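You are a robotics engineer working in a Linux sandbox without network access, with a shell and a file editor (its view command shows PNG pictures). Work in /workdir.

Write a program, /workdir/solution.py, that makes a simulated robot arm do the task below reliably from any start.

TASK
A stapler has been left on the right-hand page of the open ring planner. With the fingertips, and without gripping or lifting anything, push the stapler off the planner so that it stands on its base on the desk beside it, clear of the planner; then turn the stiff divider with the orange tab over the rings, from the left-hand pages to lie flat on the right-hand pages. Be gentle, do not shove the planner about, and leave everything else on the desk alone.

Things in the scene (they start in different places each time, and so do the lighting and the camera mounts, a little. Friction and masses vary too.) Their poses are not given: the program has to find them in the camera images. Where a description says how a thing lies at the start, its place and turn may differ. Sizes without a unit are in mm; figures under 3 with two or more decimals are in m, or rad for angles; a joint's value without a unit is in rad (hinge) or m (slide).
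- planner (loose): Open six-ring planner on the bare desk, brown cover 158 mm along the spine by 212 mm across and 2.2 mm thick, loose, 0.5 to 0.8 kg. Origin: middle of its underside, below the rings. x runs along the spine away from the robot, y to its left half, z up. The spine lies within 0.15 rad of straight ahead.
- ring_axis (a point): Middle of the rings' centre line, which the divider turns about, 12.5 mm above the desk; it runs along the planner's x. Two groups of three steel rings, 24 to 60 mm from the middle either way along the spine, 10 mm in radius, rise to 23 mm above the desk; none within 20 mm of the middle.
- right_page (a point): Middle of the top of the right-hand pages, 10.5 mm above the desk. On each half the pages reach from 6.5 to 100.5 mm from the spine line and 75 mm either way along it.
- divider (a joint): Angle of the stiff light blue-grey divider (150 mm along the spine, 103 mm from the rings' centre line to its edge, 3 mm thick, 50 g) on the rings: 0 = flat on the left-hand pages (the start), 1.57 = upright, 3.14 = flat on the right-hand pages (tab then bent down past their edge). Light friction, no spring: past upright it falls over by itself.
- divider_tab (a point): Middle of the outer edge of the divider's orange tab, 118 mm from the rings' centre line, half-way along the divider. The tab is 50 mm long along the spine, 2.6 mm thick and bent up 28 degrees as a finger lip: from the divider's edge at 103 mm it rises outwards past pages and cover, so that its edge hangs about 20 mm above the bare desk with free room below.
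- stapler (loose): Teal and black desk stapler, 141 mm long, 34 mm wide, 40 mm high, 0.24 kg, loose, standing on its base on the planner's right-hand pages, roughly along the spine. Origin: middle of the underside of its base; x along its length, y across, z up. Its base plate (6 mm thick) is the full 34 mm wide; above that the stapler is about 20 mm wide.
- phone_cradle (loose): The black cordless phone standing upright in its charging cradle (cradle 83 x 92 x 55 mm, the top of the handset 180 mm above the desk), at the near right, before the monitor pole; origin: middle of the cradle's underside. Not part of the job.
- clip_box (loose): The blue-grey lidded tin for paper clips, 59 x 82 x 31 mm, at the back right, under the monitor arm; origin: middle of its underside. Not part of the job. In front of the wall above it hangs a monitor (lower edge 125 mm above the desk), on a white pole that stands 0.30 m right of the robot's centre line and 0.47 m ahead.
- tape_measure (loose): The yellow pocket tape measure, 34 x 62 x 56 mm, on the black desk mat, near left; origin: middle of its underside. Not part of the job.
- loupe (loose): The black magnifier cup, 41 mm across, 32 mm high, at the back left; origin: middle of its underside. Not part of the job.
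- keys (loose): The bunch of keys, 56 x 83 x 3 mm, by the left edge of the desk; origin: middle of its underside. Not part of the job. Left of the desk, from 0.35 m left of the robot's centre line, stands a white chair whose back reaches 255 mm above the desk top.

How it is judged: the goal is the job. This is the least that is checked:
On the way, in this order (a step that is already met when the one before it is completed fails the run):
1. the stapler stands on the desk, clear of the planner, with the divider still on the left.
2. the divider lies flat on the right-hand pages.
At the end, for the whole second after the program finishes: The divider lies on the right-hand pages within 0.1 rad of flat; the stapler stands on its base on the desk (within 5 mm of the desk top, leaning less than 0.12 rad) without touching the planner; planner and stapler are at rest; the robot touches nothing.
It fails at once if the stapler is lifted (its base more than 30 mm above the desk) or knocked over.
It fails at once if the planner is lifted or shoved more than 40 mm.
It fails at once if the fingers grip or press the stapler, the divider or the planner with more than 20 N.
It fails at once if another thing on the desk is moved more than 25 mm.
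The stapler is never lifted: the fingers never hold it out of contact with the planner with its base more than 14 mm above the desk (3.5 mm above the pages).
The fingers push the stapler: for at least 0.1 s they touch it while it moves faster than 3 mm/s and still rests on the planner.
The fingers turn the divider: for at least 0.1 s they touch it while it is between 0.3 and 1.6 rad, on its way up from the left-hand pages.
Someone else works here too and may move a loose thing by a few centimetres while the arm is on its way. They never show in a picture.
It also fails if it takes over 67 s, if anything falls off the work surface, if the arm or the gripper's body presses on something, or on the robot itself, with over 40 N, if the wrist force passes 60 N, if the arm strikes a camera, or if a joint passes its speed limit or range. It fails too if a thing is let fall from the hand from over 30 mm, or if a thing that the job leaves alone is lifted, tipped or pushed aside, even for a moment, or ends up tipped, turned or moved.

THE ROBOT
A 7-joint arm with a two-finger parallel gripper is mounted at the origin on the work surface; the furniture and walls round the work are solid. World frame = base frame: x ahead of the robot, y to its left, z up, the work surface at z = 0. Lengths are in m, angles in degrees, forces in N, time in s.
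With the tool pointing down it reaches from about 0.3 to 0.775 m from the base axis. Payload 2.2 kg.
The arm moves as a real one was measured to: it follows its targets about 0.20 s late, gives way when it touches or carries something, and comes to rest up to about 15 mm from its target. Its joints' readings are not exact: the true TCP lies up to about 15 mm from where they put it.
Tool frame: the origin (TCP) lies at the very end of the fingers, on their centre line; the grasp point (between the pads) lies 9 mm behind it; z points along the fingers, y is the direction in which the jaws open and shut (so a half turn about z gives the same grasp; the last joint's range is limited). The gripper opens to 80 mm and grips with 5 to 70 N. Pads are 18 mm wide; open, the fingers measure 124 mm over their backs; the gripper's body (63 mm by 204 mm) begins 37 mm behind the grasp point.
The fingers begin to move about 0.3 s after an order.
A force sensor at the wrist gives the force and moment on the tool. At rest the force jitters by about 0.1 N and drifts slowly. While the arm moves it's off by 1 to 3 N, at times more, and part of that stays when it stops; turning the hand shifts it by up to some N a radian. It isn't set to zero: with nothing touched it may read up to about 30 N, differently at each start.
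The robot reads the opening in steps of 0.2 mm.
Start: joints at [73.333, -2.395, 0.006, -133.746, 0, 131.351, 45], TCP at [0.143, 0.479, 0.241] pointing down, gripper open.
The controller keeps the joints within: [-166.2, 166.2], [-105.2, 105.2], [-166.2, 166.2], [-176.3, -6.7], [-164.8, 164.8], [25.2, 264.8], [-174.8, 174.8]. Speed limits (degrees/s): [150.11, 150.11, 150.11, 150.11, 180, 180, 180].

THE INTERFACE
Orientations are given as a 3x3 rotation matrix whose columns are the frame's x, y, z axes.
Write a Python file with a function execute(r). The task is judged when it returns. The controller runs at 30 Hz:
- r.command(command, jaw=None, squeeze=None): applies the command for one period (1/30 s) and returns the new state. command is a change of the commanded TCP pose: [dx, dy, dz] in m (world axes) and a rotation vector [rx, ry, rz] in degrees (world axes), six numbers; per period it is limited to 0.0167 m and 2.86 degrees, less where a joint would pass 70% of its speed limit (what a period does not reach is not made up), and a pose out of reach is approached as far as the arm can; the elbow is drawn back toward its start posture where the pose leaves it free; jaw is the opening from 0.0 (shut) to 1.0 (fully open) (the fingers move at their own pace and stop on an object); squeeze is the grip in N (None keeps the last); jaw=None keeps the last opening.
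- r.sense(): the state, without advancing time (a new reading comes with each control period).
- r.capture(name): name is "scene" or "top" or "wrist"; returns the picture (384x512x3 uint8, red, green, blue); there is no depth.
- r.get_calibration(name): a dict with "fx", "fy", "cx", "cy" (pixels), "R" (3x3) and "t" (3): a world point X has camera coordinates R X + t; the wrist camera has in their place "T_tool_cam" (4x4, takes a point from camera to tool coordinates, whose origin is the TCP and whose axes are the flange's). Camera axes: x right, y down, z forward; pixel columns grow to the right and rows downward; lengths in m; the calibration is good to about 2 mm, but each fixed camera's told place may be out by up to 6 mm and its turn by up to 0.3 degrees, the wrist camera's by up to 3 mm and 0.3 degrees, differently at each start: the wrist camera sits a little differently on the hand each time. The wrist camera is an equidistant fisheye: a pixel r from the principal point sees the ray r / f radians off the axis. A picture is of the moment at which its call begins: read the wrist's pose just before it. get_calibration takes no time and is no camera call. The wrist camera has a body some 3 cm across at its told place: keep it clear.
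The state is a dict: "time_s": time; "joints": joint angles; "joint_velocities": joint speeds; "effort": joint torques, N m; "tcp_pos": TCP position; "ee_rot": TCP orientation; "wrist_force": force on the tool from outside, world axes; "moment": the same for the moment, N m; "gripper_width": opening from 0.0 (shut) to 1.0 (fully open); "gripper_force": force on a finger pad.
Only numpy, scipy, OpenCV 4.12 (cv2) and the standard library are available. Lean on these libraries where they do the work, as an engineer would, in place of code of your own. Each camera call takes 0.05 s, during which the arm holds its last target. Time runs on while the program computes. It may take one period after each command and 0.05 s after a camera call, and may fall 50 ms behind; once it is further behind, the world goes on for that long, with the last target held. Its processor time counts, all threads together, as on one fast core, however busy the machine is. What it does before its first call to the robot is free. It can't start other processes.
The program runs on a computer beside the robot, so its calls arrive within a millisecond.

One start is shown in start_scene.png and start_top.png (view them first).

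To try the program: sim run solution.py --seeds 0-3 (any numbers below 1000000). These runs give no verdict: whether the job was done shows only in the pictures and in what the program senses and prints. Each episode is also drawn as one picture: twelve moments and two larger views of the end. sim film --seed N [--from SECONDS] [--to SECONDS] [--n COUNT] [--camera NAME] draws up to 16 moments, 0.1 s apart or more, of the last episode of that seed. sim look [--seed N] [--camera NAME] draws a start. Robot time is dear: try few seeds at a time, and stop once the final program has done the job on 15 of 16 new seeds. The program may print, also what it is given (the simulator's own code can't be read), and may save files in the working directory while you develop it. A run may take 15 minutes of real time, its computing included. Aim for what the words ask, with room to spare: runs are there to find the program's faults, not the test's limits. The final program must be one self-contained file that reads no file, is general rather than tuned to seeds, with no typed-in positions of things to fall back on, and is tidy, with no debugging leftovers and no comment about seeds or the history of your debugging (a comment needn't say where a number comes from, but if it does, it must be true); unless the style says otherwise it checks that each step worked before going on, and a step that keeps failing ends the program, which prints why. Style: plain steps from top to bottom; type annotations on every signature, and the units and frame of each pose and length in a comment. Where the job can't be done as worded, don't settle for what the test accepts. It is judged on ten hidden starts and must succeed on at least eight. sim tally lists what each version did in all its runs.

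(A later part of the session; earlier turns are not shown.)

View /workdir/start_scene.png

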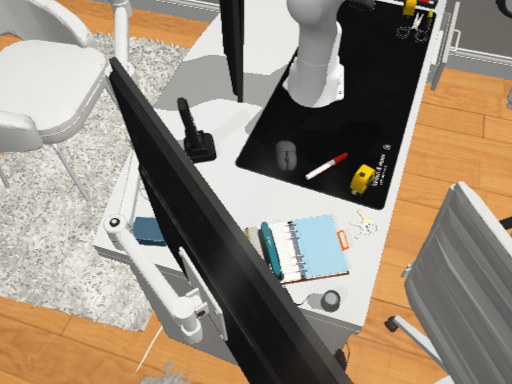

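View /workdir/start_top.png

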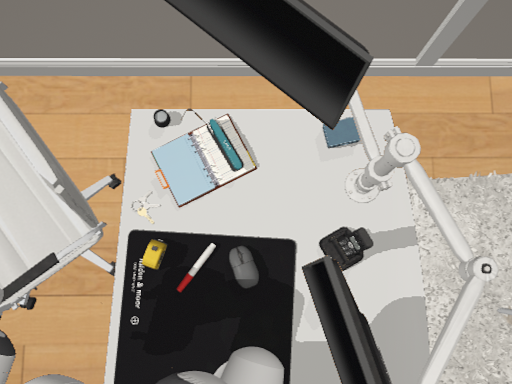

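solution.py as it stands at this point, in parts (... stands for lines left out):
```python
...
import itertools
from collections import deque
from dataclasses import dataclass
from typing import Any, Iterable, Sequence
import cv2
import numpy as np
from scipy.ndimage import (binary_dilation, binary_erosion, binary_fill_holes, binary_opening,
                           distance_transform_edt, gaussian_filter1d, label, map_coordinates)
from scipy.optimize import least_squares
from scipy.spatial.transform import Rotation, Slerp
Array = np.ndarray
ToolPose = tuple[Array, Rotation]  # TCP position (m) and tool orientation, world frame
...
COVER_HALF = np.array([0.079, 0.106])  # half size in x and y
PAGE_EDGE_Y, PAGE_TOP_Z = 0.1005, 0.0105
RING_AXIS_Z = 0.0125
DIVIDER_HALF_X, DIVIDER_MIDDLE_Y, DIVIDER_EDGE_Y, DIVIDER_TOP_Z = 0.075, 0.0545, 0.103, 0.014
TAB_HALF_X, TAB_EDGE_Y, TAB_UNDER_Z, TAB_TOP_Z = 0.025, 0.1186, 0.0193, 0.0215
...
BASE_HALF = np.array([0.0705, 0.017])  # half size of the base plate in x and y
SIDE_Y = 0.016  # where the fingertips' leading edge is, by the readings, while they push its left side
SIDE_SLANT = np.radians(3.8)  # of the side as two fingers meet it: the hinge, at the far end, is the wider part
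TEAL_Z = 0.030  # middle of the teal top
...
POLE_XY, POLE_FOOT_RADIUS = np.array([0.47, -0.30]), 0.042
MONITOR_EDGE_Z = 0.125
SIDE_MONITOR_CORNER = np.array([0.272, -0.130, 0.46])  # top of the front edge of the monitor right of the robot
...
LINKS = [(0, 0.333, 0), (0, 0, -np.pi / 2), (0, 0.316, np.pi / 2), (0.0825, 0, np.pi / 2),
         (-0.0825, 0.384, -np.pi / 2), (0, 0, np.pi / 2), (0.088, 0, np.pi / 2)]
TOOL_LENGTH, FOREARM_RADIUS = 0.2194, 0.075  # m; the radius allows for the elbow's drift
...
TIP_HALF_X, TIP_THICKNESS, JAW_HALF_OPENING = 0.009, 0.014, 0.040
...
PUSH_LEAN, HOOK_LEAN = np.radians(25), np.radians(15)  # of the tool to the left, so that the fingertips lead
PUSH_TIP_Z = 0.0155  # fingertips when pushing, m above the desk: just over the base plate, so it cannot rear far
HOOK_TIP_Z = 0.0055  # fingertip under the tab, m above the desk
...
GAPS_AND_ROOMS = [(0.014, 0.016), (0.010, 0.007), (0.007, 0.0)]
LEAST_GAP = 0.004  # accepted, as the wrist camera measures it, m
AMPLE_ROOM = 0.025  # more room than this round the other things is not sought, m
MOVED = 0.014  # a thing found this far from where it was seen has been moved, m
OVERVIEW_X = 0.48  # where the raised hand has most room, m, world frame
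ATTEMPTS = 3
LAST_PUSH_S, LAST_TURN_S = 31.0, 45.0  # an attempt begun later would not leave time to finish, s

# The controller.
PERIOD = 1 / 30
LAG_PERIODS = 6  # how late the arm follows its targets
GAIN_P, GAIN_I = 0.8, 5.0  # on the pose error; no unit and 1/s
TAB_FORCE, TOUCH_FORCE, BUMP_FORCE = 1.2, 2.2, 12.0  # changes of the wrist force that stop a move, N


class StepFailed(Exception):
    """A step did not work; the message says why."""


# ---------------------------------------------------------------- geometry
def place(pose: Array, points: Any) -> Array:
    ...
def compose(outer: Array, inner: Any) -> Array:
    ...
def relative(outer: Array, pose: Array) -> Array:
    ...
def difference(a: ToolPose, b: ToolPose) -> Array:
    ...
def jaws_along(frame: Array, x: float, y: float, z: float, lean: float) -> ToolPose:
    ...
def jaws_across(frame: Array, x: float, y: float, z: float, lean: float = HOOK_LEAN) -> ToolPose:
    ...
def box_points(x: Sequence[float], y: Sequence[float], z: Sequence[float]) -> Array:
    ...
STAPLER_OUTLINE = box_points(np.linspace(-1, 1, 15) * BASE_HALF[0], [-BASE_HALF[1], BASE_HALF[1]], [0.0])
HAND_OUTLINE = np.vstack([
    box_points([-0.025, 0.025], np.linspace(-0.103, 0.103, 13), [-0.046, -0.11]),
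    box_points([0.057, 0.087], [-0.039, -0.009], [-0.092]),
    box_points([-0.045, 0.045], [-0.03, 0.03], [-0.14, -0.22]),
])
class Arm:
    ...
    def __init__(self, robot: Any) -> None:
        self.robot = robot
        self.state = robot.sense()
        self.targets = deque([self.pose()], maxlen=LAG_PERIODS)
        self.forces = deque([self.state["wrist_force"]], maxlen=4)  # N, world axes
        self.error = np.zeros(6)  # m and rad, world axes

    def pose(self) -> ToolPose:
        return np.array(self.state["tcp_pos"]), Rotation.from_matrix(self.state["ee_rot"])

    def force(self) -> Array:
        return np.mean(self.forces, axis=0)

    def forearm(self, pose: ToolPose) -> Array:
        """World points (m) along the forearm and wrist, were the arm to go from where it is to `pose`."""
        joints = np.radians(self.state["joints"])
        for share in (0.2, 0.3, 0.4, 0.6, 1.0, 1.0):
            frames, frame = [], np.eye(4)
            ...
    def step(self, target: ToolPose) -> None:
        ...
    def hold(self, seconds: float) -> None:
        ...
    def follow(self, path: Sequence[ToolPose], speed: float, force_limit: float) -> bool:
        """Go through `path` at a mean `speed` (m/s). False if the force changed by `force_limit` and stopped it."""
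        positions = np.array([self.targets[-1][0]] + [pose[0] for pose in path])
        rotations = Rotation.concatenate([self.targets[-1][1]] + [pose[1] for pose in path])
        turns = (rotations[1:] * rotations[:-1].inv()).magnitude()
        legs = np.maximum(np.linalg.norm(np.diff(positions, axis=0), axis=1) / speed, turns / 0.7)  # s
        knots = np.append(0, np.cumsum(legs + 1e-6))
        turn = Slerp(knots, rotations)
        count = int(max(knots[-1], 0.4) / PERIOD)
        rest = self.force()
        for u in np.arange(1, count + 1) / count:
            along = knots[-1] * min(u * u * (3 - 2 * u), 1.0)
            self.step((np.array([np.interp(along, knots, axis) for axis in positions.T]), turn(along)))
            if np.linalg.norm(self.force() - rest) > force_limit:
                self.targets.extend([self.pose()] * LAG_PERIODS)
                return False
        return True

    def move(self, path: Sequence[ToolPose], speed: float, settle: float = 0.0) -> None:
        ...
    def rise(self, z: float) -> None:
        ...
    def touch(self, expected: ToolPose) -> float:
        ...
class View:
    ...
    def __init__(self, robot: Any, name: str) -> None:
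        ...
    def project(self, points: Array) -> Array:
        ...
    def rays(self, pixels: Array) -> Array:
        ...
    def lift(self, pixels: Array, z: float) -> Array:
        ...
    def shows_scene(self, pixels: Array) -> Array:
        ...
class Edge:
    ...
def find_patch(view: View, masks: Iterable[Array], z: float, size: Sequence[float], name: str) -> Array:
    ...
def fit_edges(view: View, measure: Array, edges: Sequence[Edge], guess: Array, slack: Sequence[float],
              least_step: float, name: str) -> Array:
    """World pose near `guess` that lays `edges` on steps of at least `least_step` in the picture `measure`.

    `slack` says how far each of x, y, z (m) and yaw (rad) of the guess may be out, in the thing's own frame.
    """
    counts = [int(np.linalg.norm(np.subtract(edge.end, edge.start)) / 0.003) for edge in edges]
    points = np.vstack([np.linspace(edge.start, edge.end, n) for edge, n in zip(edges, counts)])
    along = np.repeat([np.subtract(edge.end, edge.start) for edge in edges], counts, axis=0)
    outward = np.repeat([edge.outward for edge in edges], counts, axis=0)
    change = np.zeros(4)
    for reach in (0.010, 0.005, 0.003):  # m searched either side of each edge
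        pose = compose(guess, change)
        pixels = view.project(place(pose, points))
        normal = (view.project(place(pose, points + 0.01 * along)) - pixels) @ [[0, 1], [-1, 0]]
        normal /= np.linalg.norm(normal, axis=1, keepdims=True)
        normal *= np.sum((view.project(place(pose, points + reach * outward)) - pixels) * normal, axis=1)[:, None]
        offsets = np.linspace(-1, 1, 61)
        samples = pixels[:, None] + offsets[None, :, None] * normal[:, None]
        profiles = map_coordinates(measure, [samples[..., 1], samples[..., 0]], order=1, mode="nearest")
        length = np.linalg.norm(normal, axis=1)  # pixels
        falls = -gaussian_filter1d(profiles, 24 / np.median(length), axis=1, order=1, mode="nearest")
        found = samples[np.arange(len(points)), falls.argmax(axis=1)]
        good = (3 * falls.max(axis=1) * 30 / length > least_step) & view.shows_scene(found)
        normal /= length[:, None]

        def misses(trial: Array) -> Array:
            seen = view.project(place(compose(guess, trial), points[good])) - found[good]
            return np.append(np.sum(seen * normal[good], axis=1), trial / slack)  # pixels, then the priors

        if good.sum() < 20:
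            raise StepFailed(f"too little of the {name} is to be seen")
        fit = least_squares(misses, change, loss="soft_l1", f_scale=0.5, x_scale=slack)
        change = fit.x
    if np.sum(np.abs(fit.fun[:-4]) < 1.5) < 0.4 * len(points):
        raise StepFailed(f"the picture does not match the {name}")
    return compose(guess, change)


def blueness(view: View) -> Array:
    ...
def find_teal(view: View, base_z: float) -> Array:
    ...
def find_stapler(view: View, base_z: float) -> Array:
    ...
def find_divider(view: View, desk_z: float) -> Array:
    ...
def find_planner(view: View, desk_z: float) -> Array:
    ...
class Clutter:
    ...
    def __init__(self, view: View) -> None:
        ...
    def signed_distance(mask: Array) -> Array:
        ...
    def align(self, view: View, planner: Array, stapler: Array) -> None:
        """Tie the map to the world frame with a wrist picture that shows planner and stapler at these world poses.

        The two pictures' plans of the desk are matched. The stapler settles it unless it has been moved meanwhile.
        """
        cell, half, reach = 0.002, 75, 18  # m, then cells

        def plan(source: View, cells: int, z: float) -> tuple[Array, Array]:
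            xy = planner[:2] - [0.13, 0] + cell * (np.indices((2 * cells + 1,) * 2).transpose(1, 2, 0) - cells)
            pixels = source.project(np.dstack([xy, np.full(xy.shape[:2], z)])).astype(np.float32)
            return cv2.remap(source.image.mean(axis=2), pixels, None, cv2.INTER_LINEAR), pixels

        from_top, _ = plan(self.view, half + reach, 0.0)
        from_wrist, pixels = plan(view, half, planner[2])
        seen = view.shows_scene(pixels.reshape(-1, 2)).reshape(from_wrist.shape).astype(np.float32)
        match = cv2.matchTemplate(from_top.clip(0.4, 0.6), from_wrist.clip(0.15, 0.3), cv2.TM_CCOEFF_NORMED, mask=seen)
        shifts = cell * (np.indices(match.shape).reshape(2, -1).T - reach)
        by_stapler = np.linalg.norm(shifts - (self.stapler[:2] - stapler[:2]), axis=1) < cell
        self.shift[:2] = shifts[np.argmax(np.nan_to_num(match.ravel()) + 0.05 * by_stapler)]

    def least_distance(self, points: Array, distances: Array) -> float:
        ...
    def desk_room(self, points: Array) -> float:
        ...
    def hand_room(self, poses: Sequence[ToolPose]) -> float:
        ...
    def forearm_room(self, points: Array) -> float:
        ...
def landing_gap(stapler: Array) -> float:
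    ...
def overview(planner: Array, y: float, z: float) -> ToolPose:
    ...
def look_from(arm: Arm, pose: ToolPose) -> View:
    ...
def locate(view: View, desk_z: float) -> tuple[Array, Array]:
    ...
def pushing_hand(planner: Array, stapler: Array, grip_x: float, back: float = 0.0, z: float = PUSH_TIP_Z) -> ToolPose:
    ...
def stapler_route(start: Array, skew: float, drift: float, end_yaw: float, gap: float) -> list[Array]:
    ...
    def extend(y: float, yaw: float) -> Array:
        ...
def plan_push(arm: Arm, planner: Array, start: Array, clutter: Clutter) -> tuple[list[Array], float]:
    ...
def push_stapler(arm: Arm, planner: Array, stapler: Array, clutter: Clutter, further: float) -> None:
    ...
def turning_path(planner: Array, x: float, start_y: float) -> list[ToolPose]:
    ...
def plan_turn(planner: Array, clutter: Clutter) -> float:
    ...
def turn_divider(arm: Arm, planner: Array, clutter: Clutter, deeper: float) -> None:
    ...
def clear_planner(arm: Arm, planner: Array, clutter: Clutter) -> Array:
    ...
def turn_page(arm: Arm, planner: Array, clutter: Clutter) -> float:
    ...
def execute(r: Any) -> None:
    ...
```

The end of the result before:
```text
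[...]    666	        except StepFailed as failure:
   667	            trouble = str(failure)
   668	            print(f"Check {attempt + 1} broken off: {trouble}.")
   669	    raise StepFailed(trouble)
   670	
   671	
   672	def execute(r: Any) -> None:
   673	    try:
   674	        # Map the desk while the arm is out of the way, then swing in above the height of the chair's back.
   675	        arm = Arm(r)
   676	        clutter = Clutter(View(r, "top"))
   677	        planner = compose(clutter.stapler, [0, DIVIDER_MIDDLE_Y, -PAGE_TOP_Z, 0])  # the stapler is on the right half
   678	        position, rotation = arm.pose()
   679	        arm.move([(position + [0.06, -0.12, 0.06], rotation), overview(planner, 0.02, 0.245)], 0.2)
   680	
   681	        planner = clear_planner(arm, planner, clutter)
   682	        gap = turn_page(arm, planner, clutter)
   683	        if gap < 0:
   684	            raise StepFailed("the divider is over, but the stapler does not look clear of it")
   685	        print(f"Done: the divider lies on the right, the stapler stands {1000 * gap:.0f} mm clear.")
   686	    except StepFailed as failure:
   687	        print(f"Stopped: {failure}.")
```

```bash
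cd /workdir && python3 - <<'EOF'
p='solution.py'
s=open(p).read()
def rep(a,b):
    global s
    assert s.count(a)==1,a
    s=s.replace(a,b)
rep('''GAIN_P, GAIN_I = 0.8, 5.0  # on the pose error; no unit and 1/s
''','''GAIN_P, GAIN_I = 0.8, 5.0  # on the pose error; no unit and 1/s
TURN_SPEED = 0.7  # the most the tool turns at, on average over a move, rad/s
''')
rep('turns / 0.7)  # s','turns / TURN_SPEED)  # s')
rep('''    def pose(self) -> ToolPose:
''','''    def pose(self) -> ToolPose:
        """The measured tool pose (m, world frame)."""
''')
rep('''    def force(self) -> Array:
''','''    def force(self) -> Array:
        """The wrist force, smoothed and not zeroed (N, world axes)."""
''')
rep('''        falls = -gaussian_filter1d(profiles, 24 / np.median(length), axis=1, order=1, mode="nearest")
''','''        spacing = length * (offsets[1] - offsets[0])  # pixels from sample to sample
        falls = -gaussian_filter1d(profiles, 0.8 / np.median(spacing), axis=1, order=1, mode="nearest")
''')
rep('''        good = (3 * falls.max(axis=1) * 30 / length > least_step) & view.shows_scene(found)
''','''        steps = 3 * falls.max(axis=1) / spacing  # an edge is blurred over about three pixels
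        good = (steps > least_step) & view.shows_scene(found)
''')
rep('''        self.shift[:2] = shifts[np.argmax(np.nan_to_num(match.ravel()) + 0.05 * by_stapler)]
''','''        scores = np.where(np.isfinite(match), match, 0).ravel()
        self.shift[:2] = shifts[np.argmax(scores + 0.05 * by_stapler)]
''')
open(p,'w').write(s)
EOF
awk 'length>120' solution.py; python3 -m pyflakes solution.py 2>&1 | head; md5sum solution.py; sim run solution.py --seeds 100-103
```

```text
fee6774dcee9e4486ee8d99095171412  solution.py
seed 100: ran (42.78 s, 0.22 s of it while the program computed)
  peaks (forces smoothed over 0.04 s; joint_speed as a share of its limit): {'wrist_N': 6.3, 'joint_speed': 0.57}
  printed:
    Done: the divider lies on the right, the stapler stands 15 mm clear.
seed 101: ran (43.88 s, 0.22 s of it while the program computed)
  peaks (forces smoothed over 0.04 s; joint_speed as a share of its limit): {'wrist_N': 6.64, 'joint_speed': 0.44}
  printed:
    Done: the divider lies on the right, the stapler stands 17 mm clear.
seed 102: ran (42.79 s, 0.42 s of it while the program computed)
  peaks (forces smoothed over 0.04 s; joint_speed as a share of its limit): {'wrist_N': 6.18, 'joint_speed': 0.46}
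  printed:
    Done: the divider lies on the right, the stapler stands 5 mm clear.
seed 103: ran (42.56 s, 0.23 s of it while the program computed)
  peaks (forces smoothed over 0.04 s; joint_speed as a share of its limit): {'wrist_N': 4.69, 'joint_speed': 0.47}
  printed:
    Done: the divider lies on the right, the stapler stands 16 mm clear.
seed 100 drawn, picture: /workdir/pics/film_29_100.png
seed 101 drawn, picture: /workdir/pics/film_29_101.png
seed 102 drawn, picture: /workdir/pics/film_29_102.png
seed 103 drawn, picture: /workdir/pics/film_29_103.png
4 run
```

View /workdir/pics/film_29_100.png

View /workdir/pics/film_29_101.png

View /workdir/pics/film_29_102.png

View /workdir/pics/film_29_103.png

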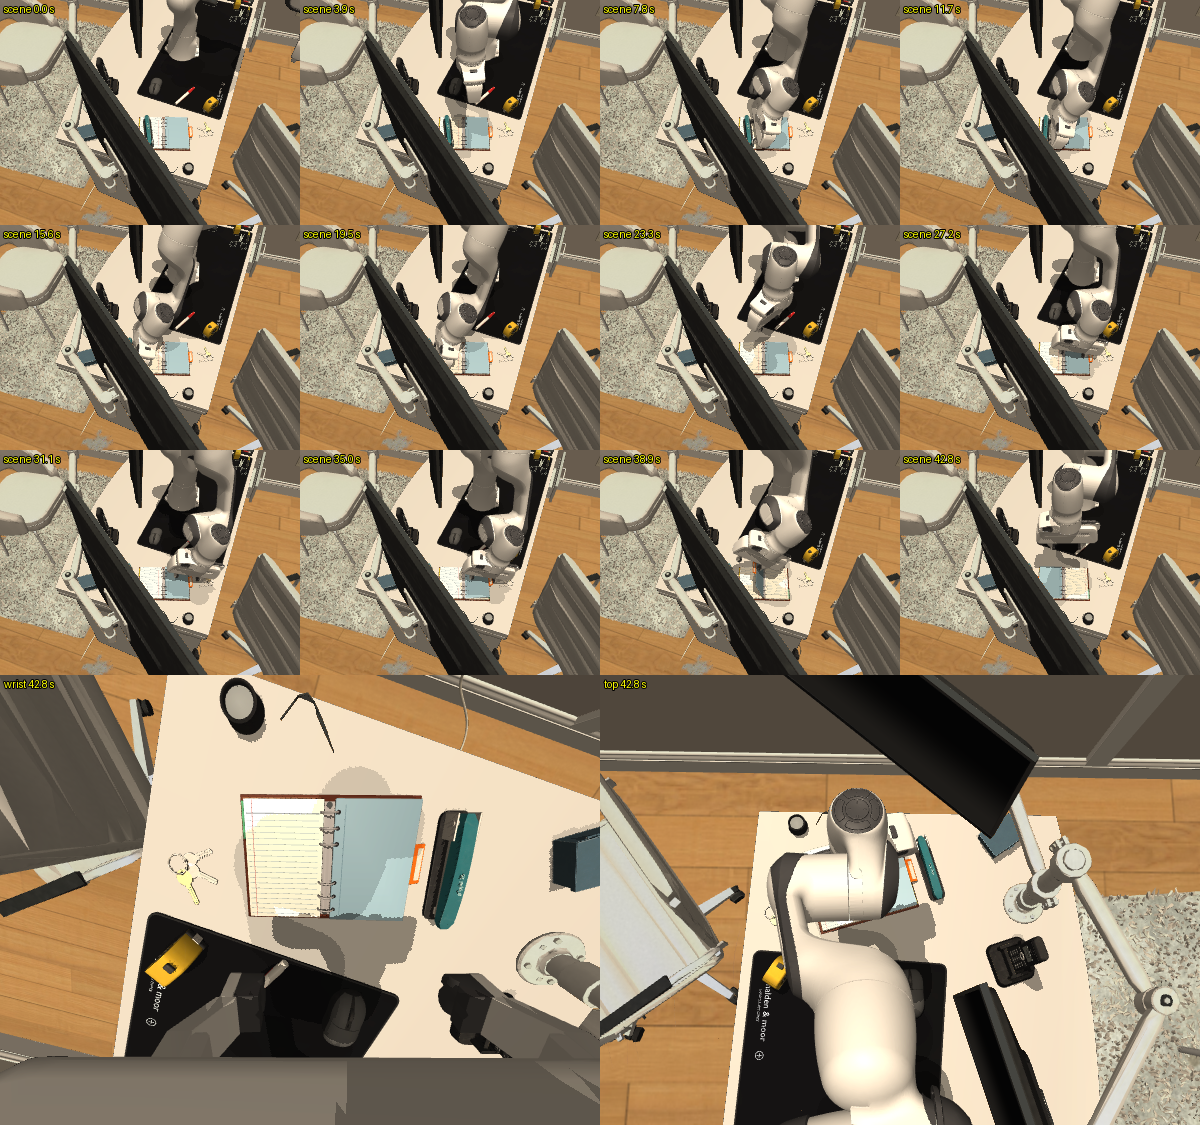

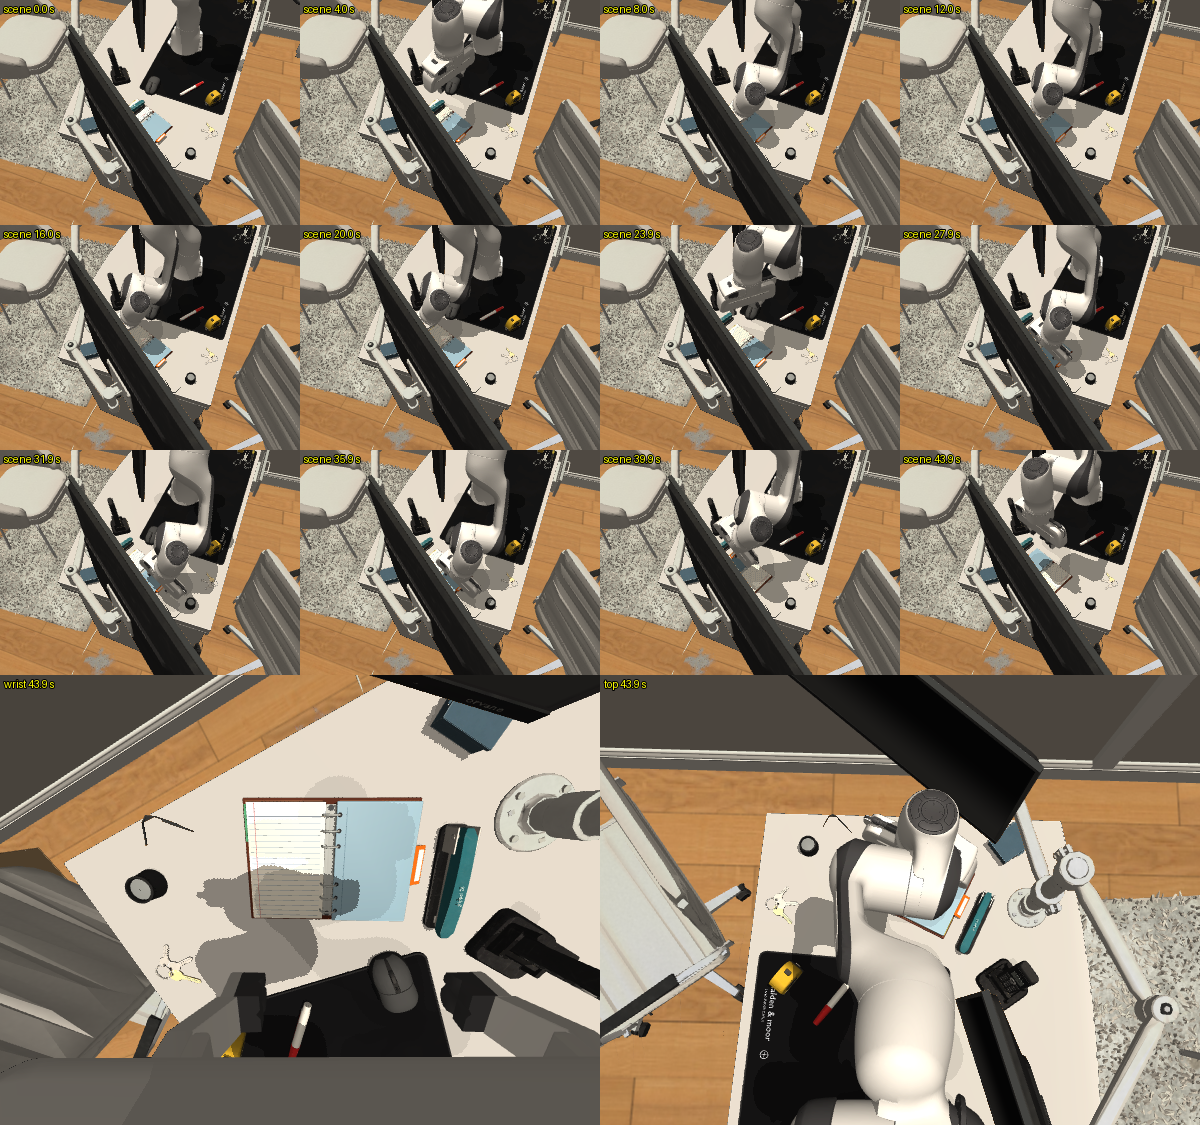

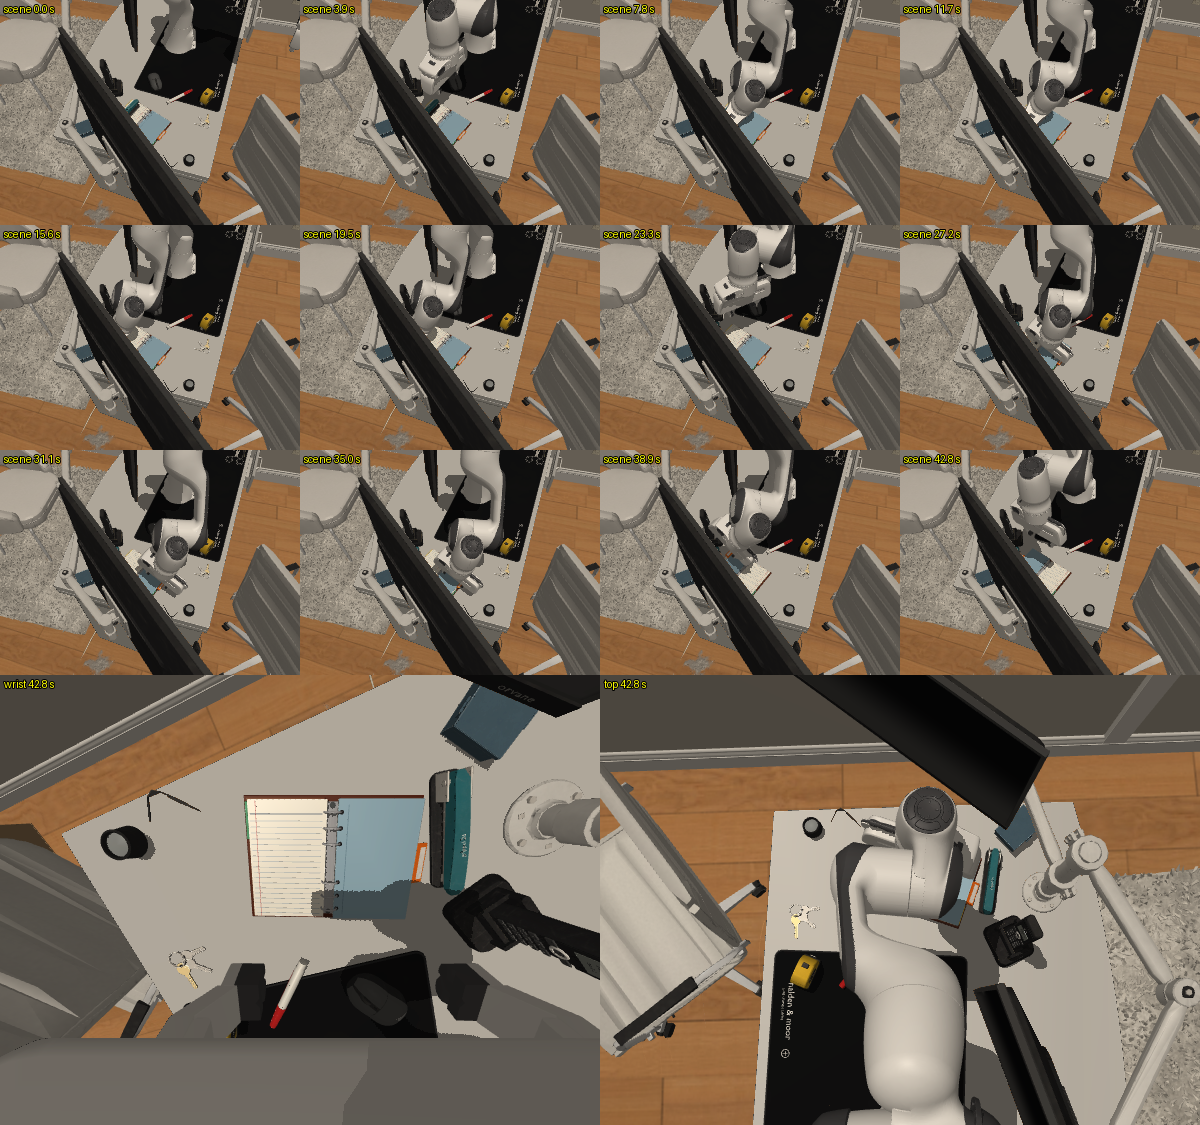

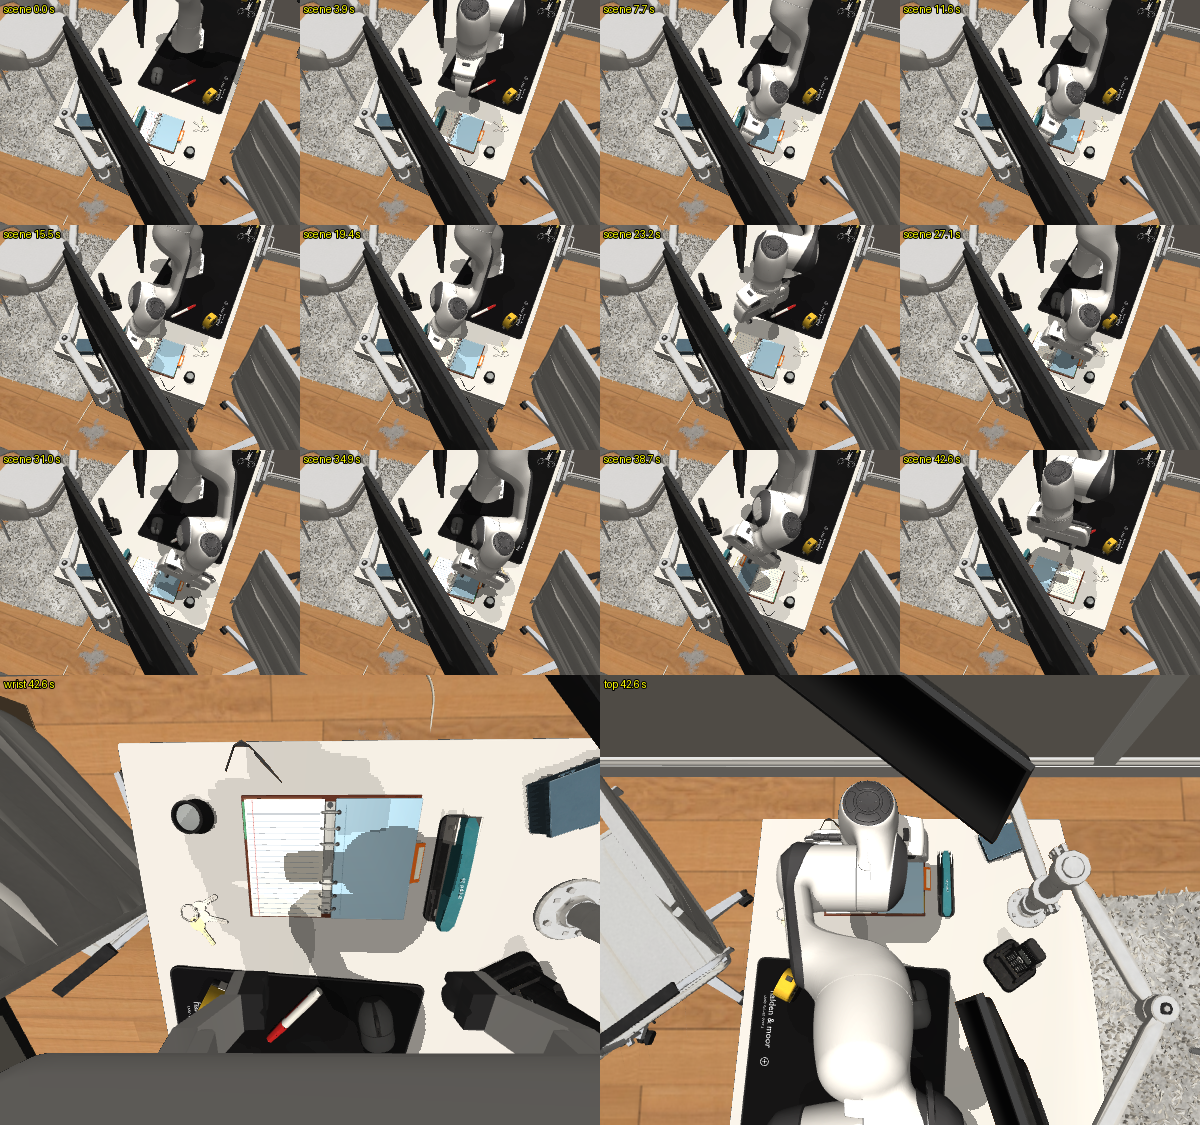

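```bash
cd /workdir && sim film --seed 102 --camera top --from 0 --to 42.7 --n 12; sim run solution.py --seeds 104-107
```

```text
picture: /workdir/pics/part_5_102.png
seed 104: ran (44.02 s, 0.42 s of it while the program computed)
  peaks (forces smoothed over 0.04 s; joint_speed as a share of its limit): {'wrist_N': 23.78, 'joint_speed': 0.44}
  printed:
    Push 2 broken off: the hand met an unexpected resistance.
    Done: the divider lies on the right, the stapler stands 11 mm clear.
seed 105: ran (42.91 s, 0.21 s of it while the program computed)
  peaks (forces smoothed over 0.04 s; joint_speed as a share of its limit): {'wrist_N': 4.54, 'joint_speed': 0.46}
  printed:
    Done: the divider lies on the right, the stapler stands 15 mm clear.
seed 106: ran (42.78 s, 0.21 s of it while the program computed)
  peaks (forces smoothed over 0.04 s; joint_speed as a share of its limit): {'wrist_N': 8.24, 'joint_speed': 0.55}
  printed:
    Done: the divider lies on the right, the stapler stands 15 mm clear.
seed 107: ran (42.33 s, 0.23 s of it while the program computed)
  peaks (forces smoothed over 0.04 s; joint_speed as a share of its limit): {'wrist_N': 4.86, 'joint_speed': 0.48}
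  printed:
    Done: the divider lies on the right, the stapler stands 12 mm clear.
seed 104 drawn, picture: /workdir/pics/film_33_104.png
seed 105 drawn, picture: /workdir/pics/film_33_105.png
seed 106 drawn, picture: /workdir/pics/film_33_106.png
seed 107 drawn, picture: /workdir/pics/film_33_107.png
4 run
```

View /workdir/pics/part_5_102.png

View /workdir/pics/film_33_104.png

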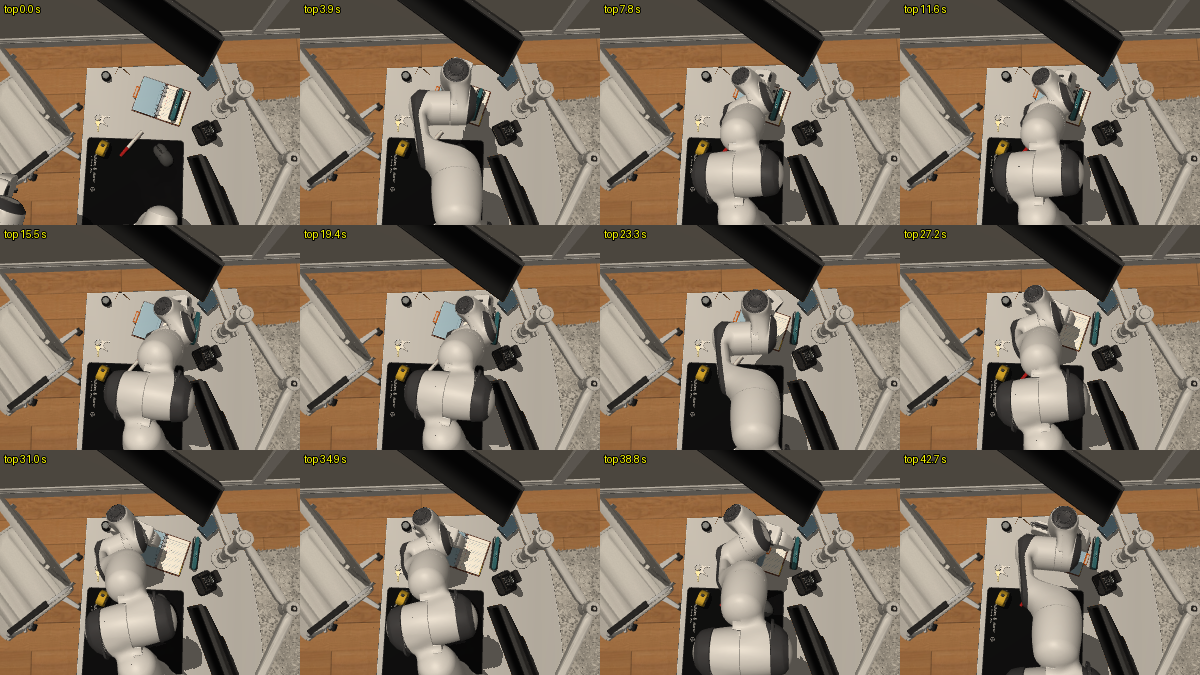

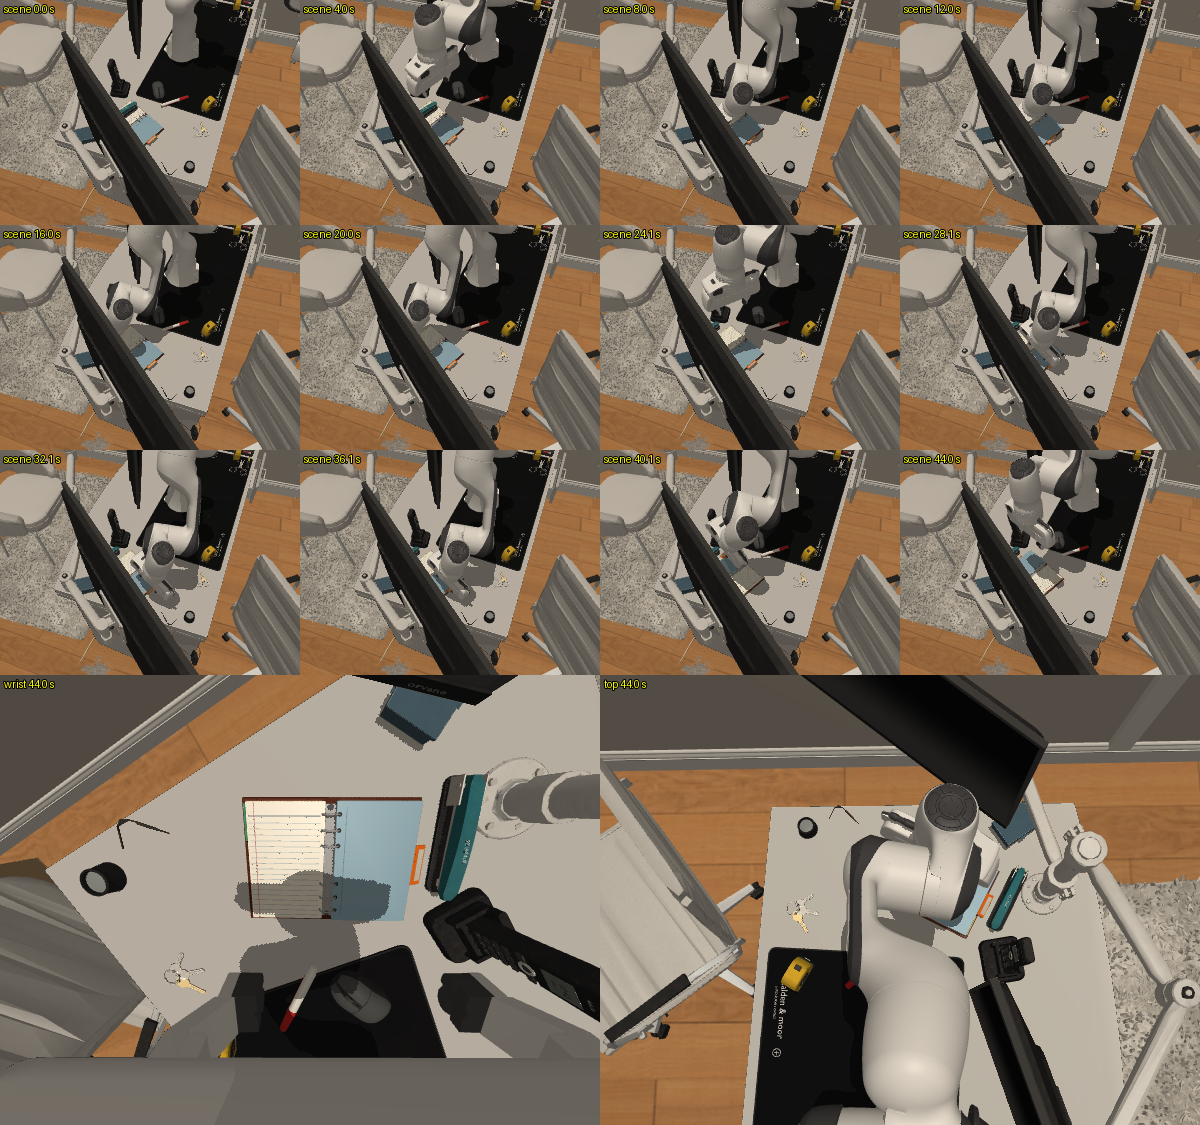

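```bash
cd /workdir && sim film --seed 104 --camera top --from 20.5 --to 25 --n 12; sim film --seed 104 --camera wrist --from 20.5 --to 25 --n 12;  sim film --seed 104 --camera scene --from 20.5 --to 25 --n 12
```

```text
picture: /workdir/pics/part_6_104.png
picture: /workdir/pics/part_7_104.png
picture: /workdir/pics/part_8_104.png
```

View /workdir/pics/part_6_104.png

View /workdir/pics/part_7_104.png

View /workdir/pics/part_8_104.png

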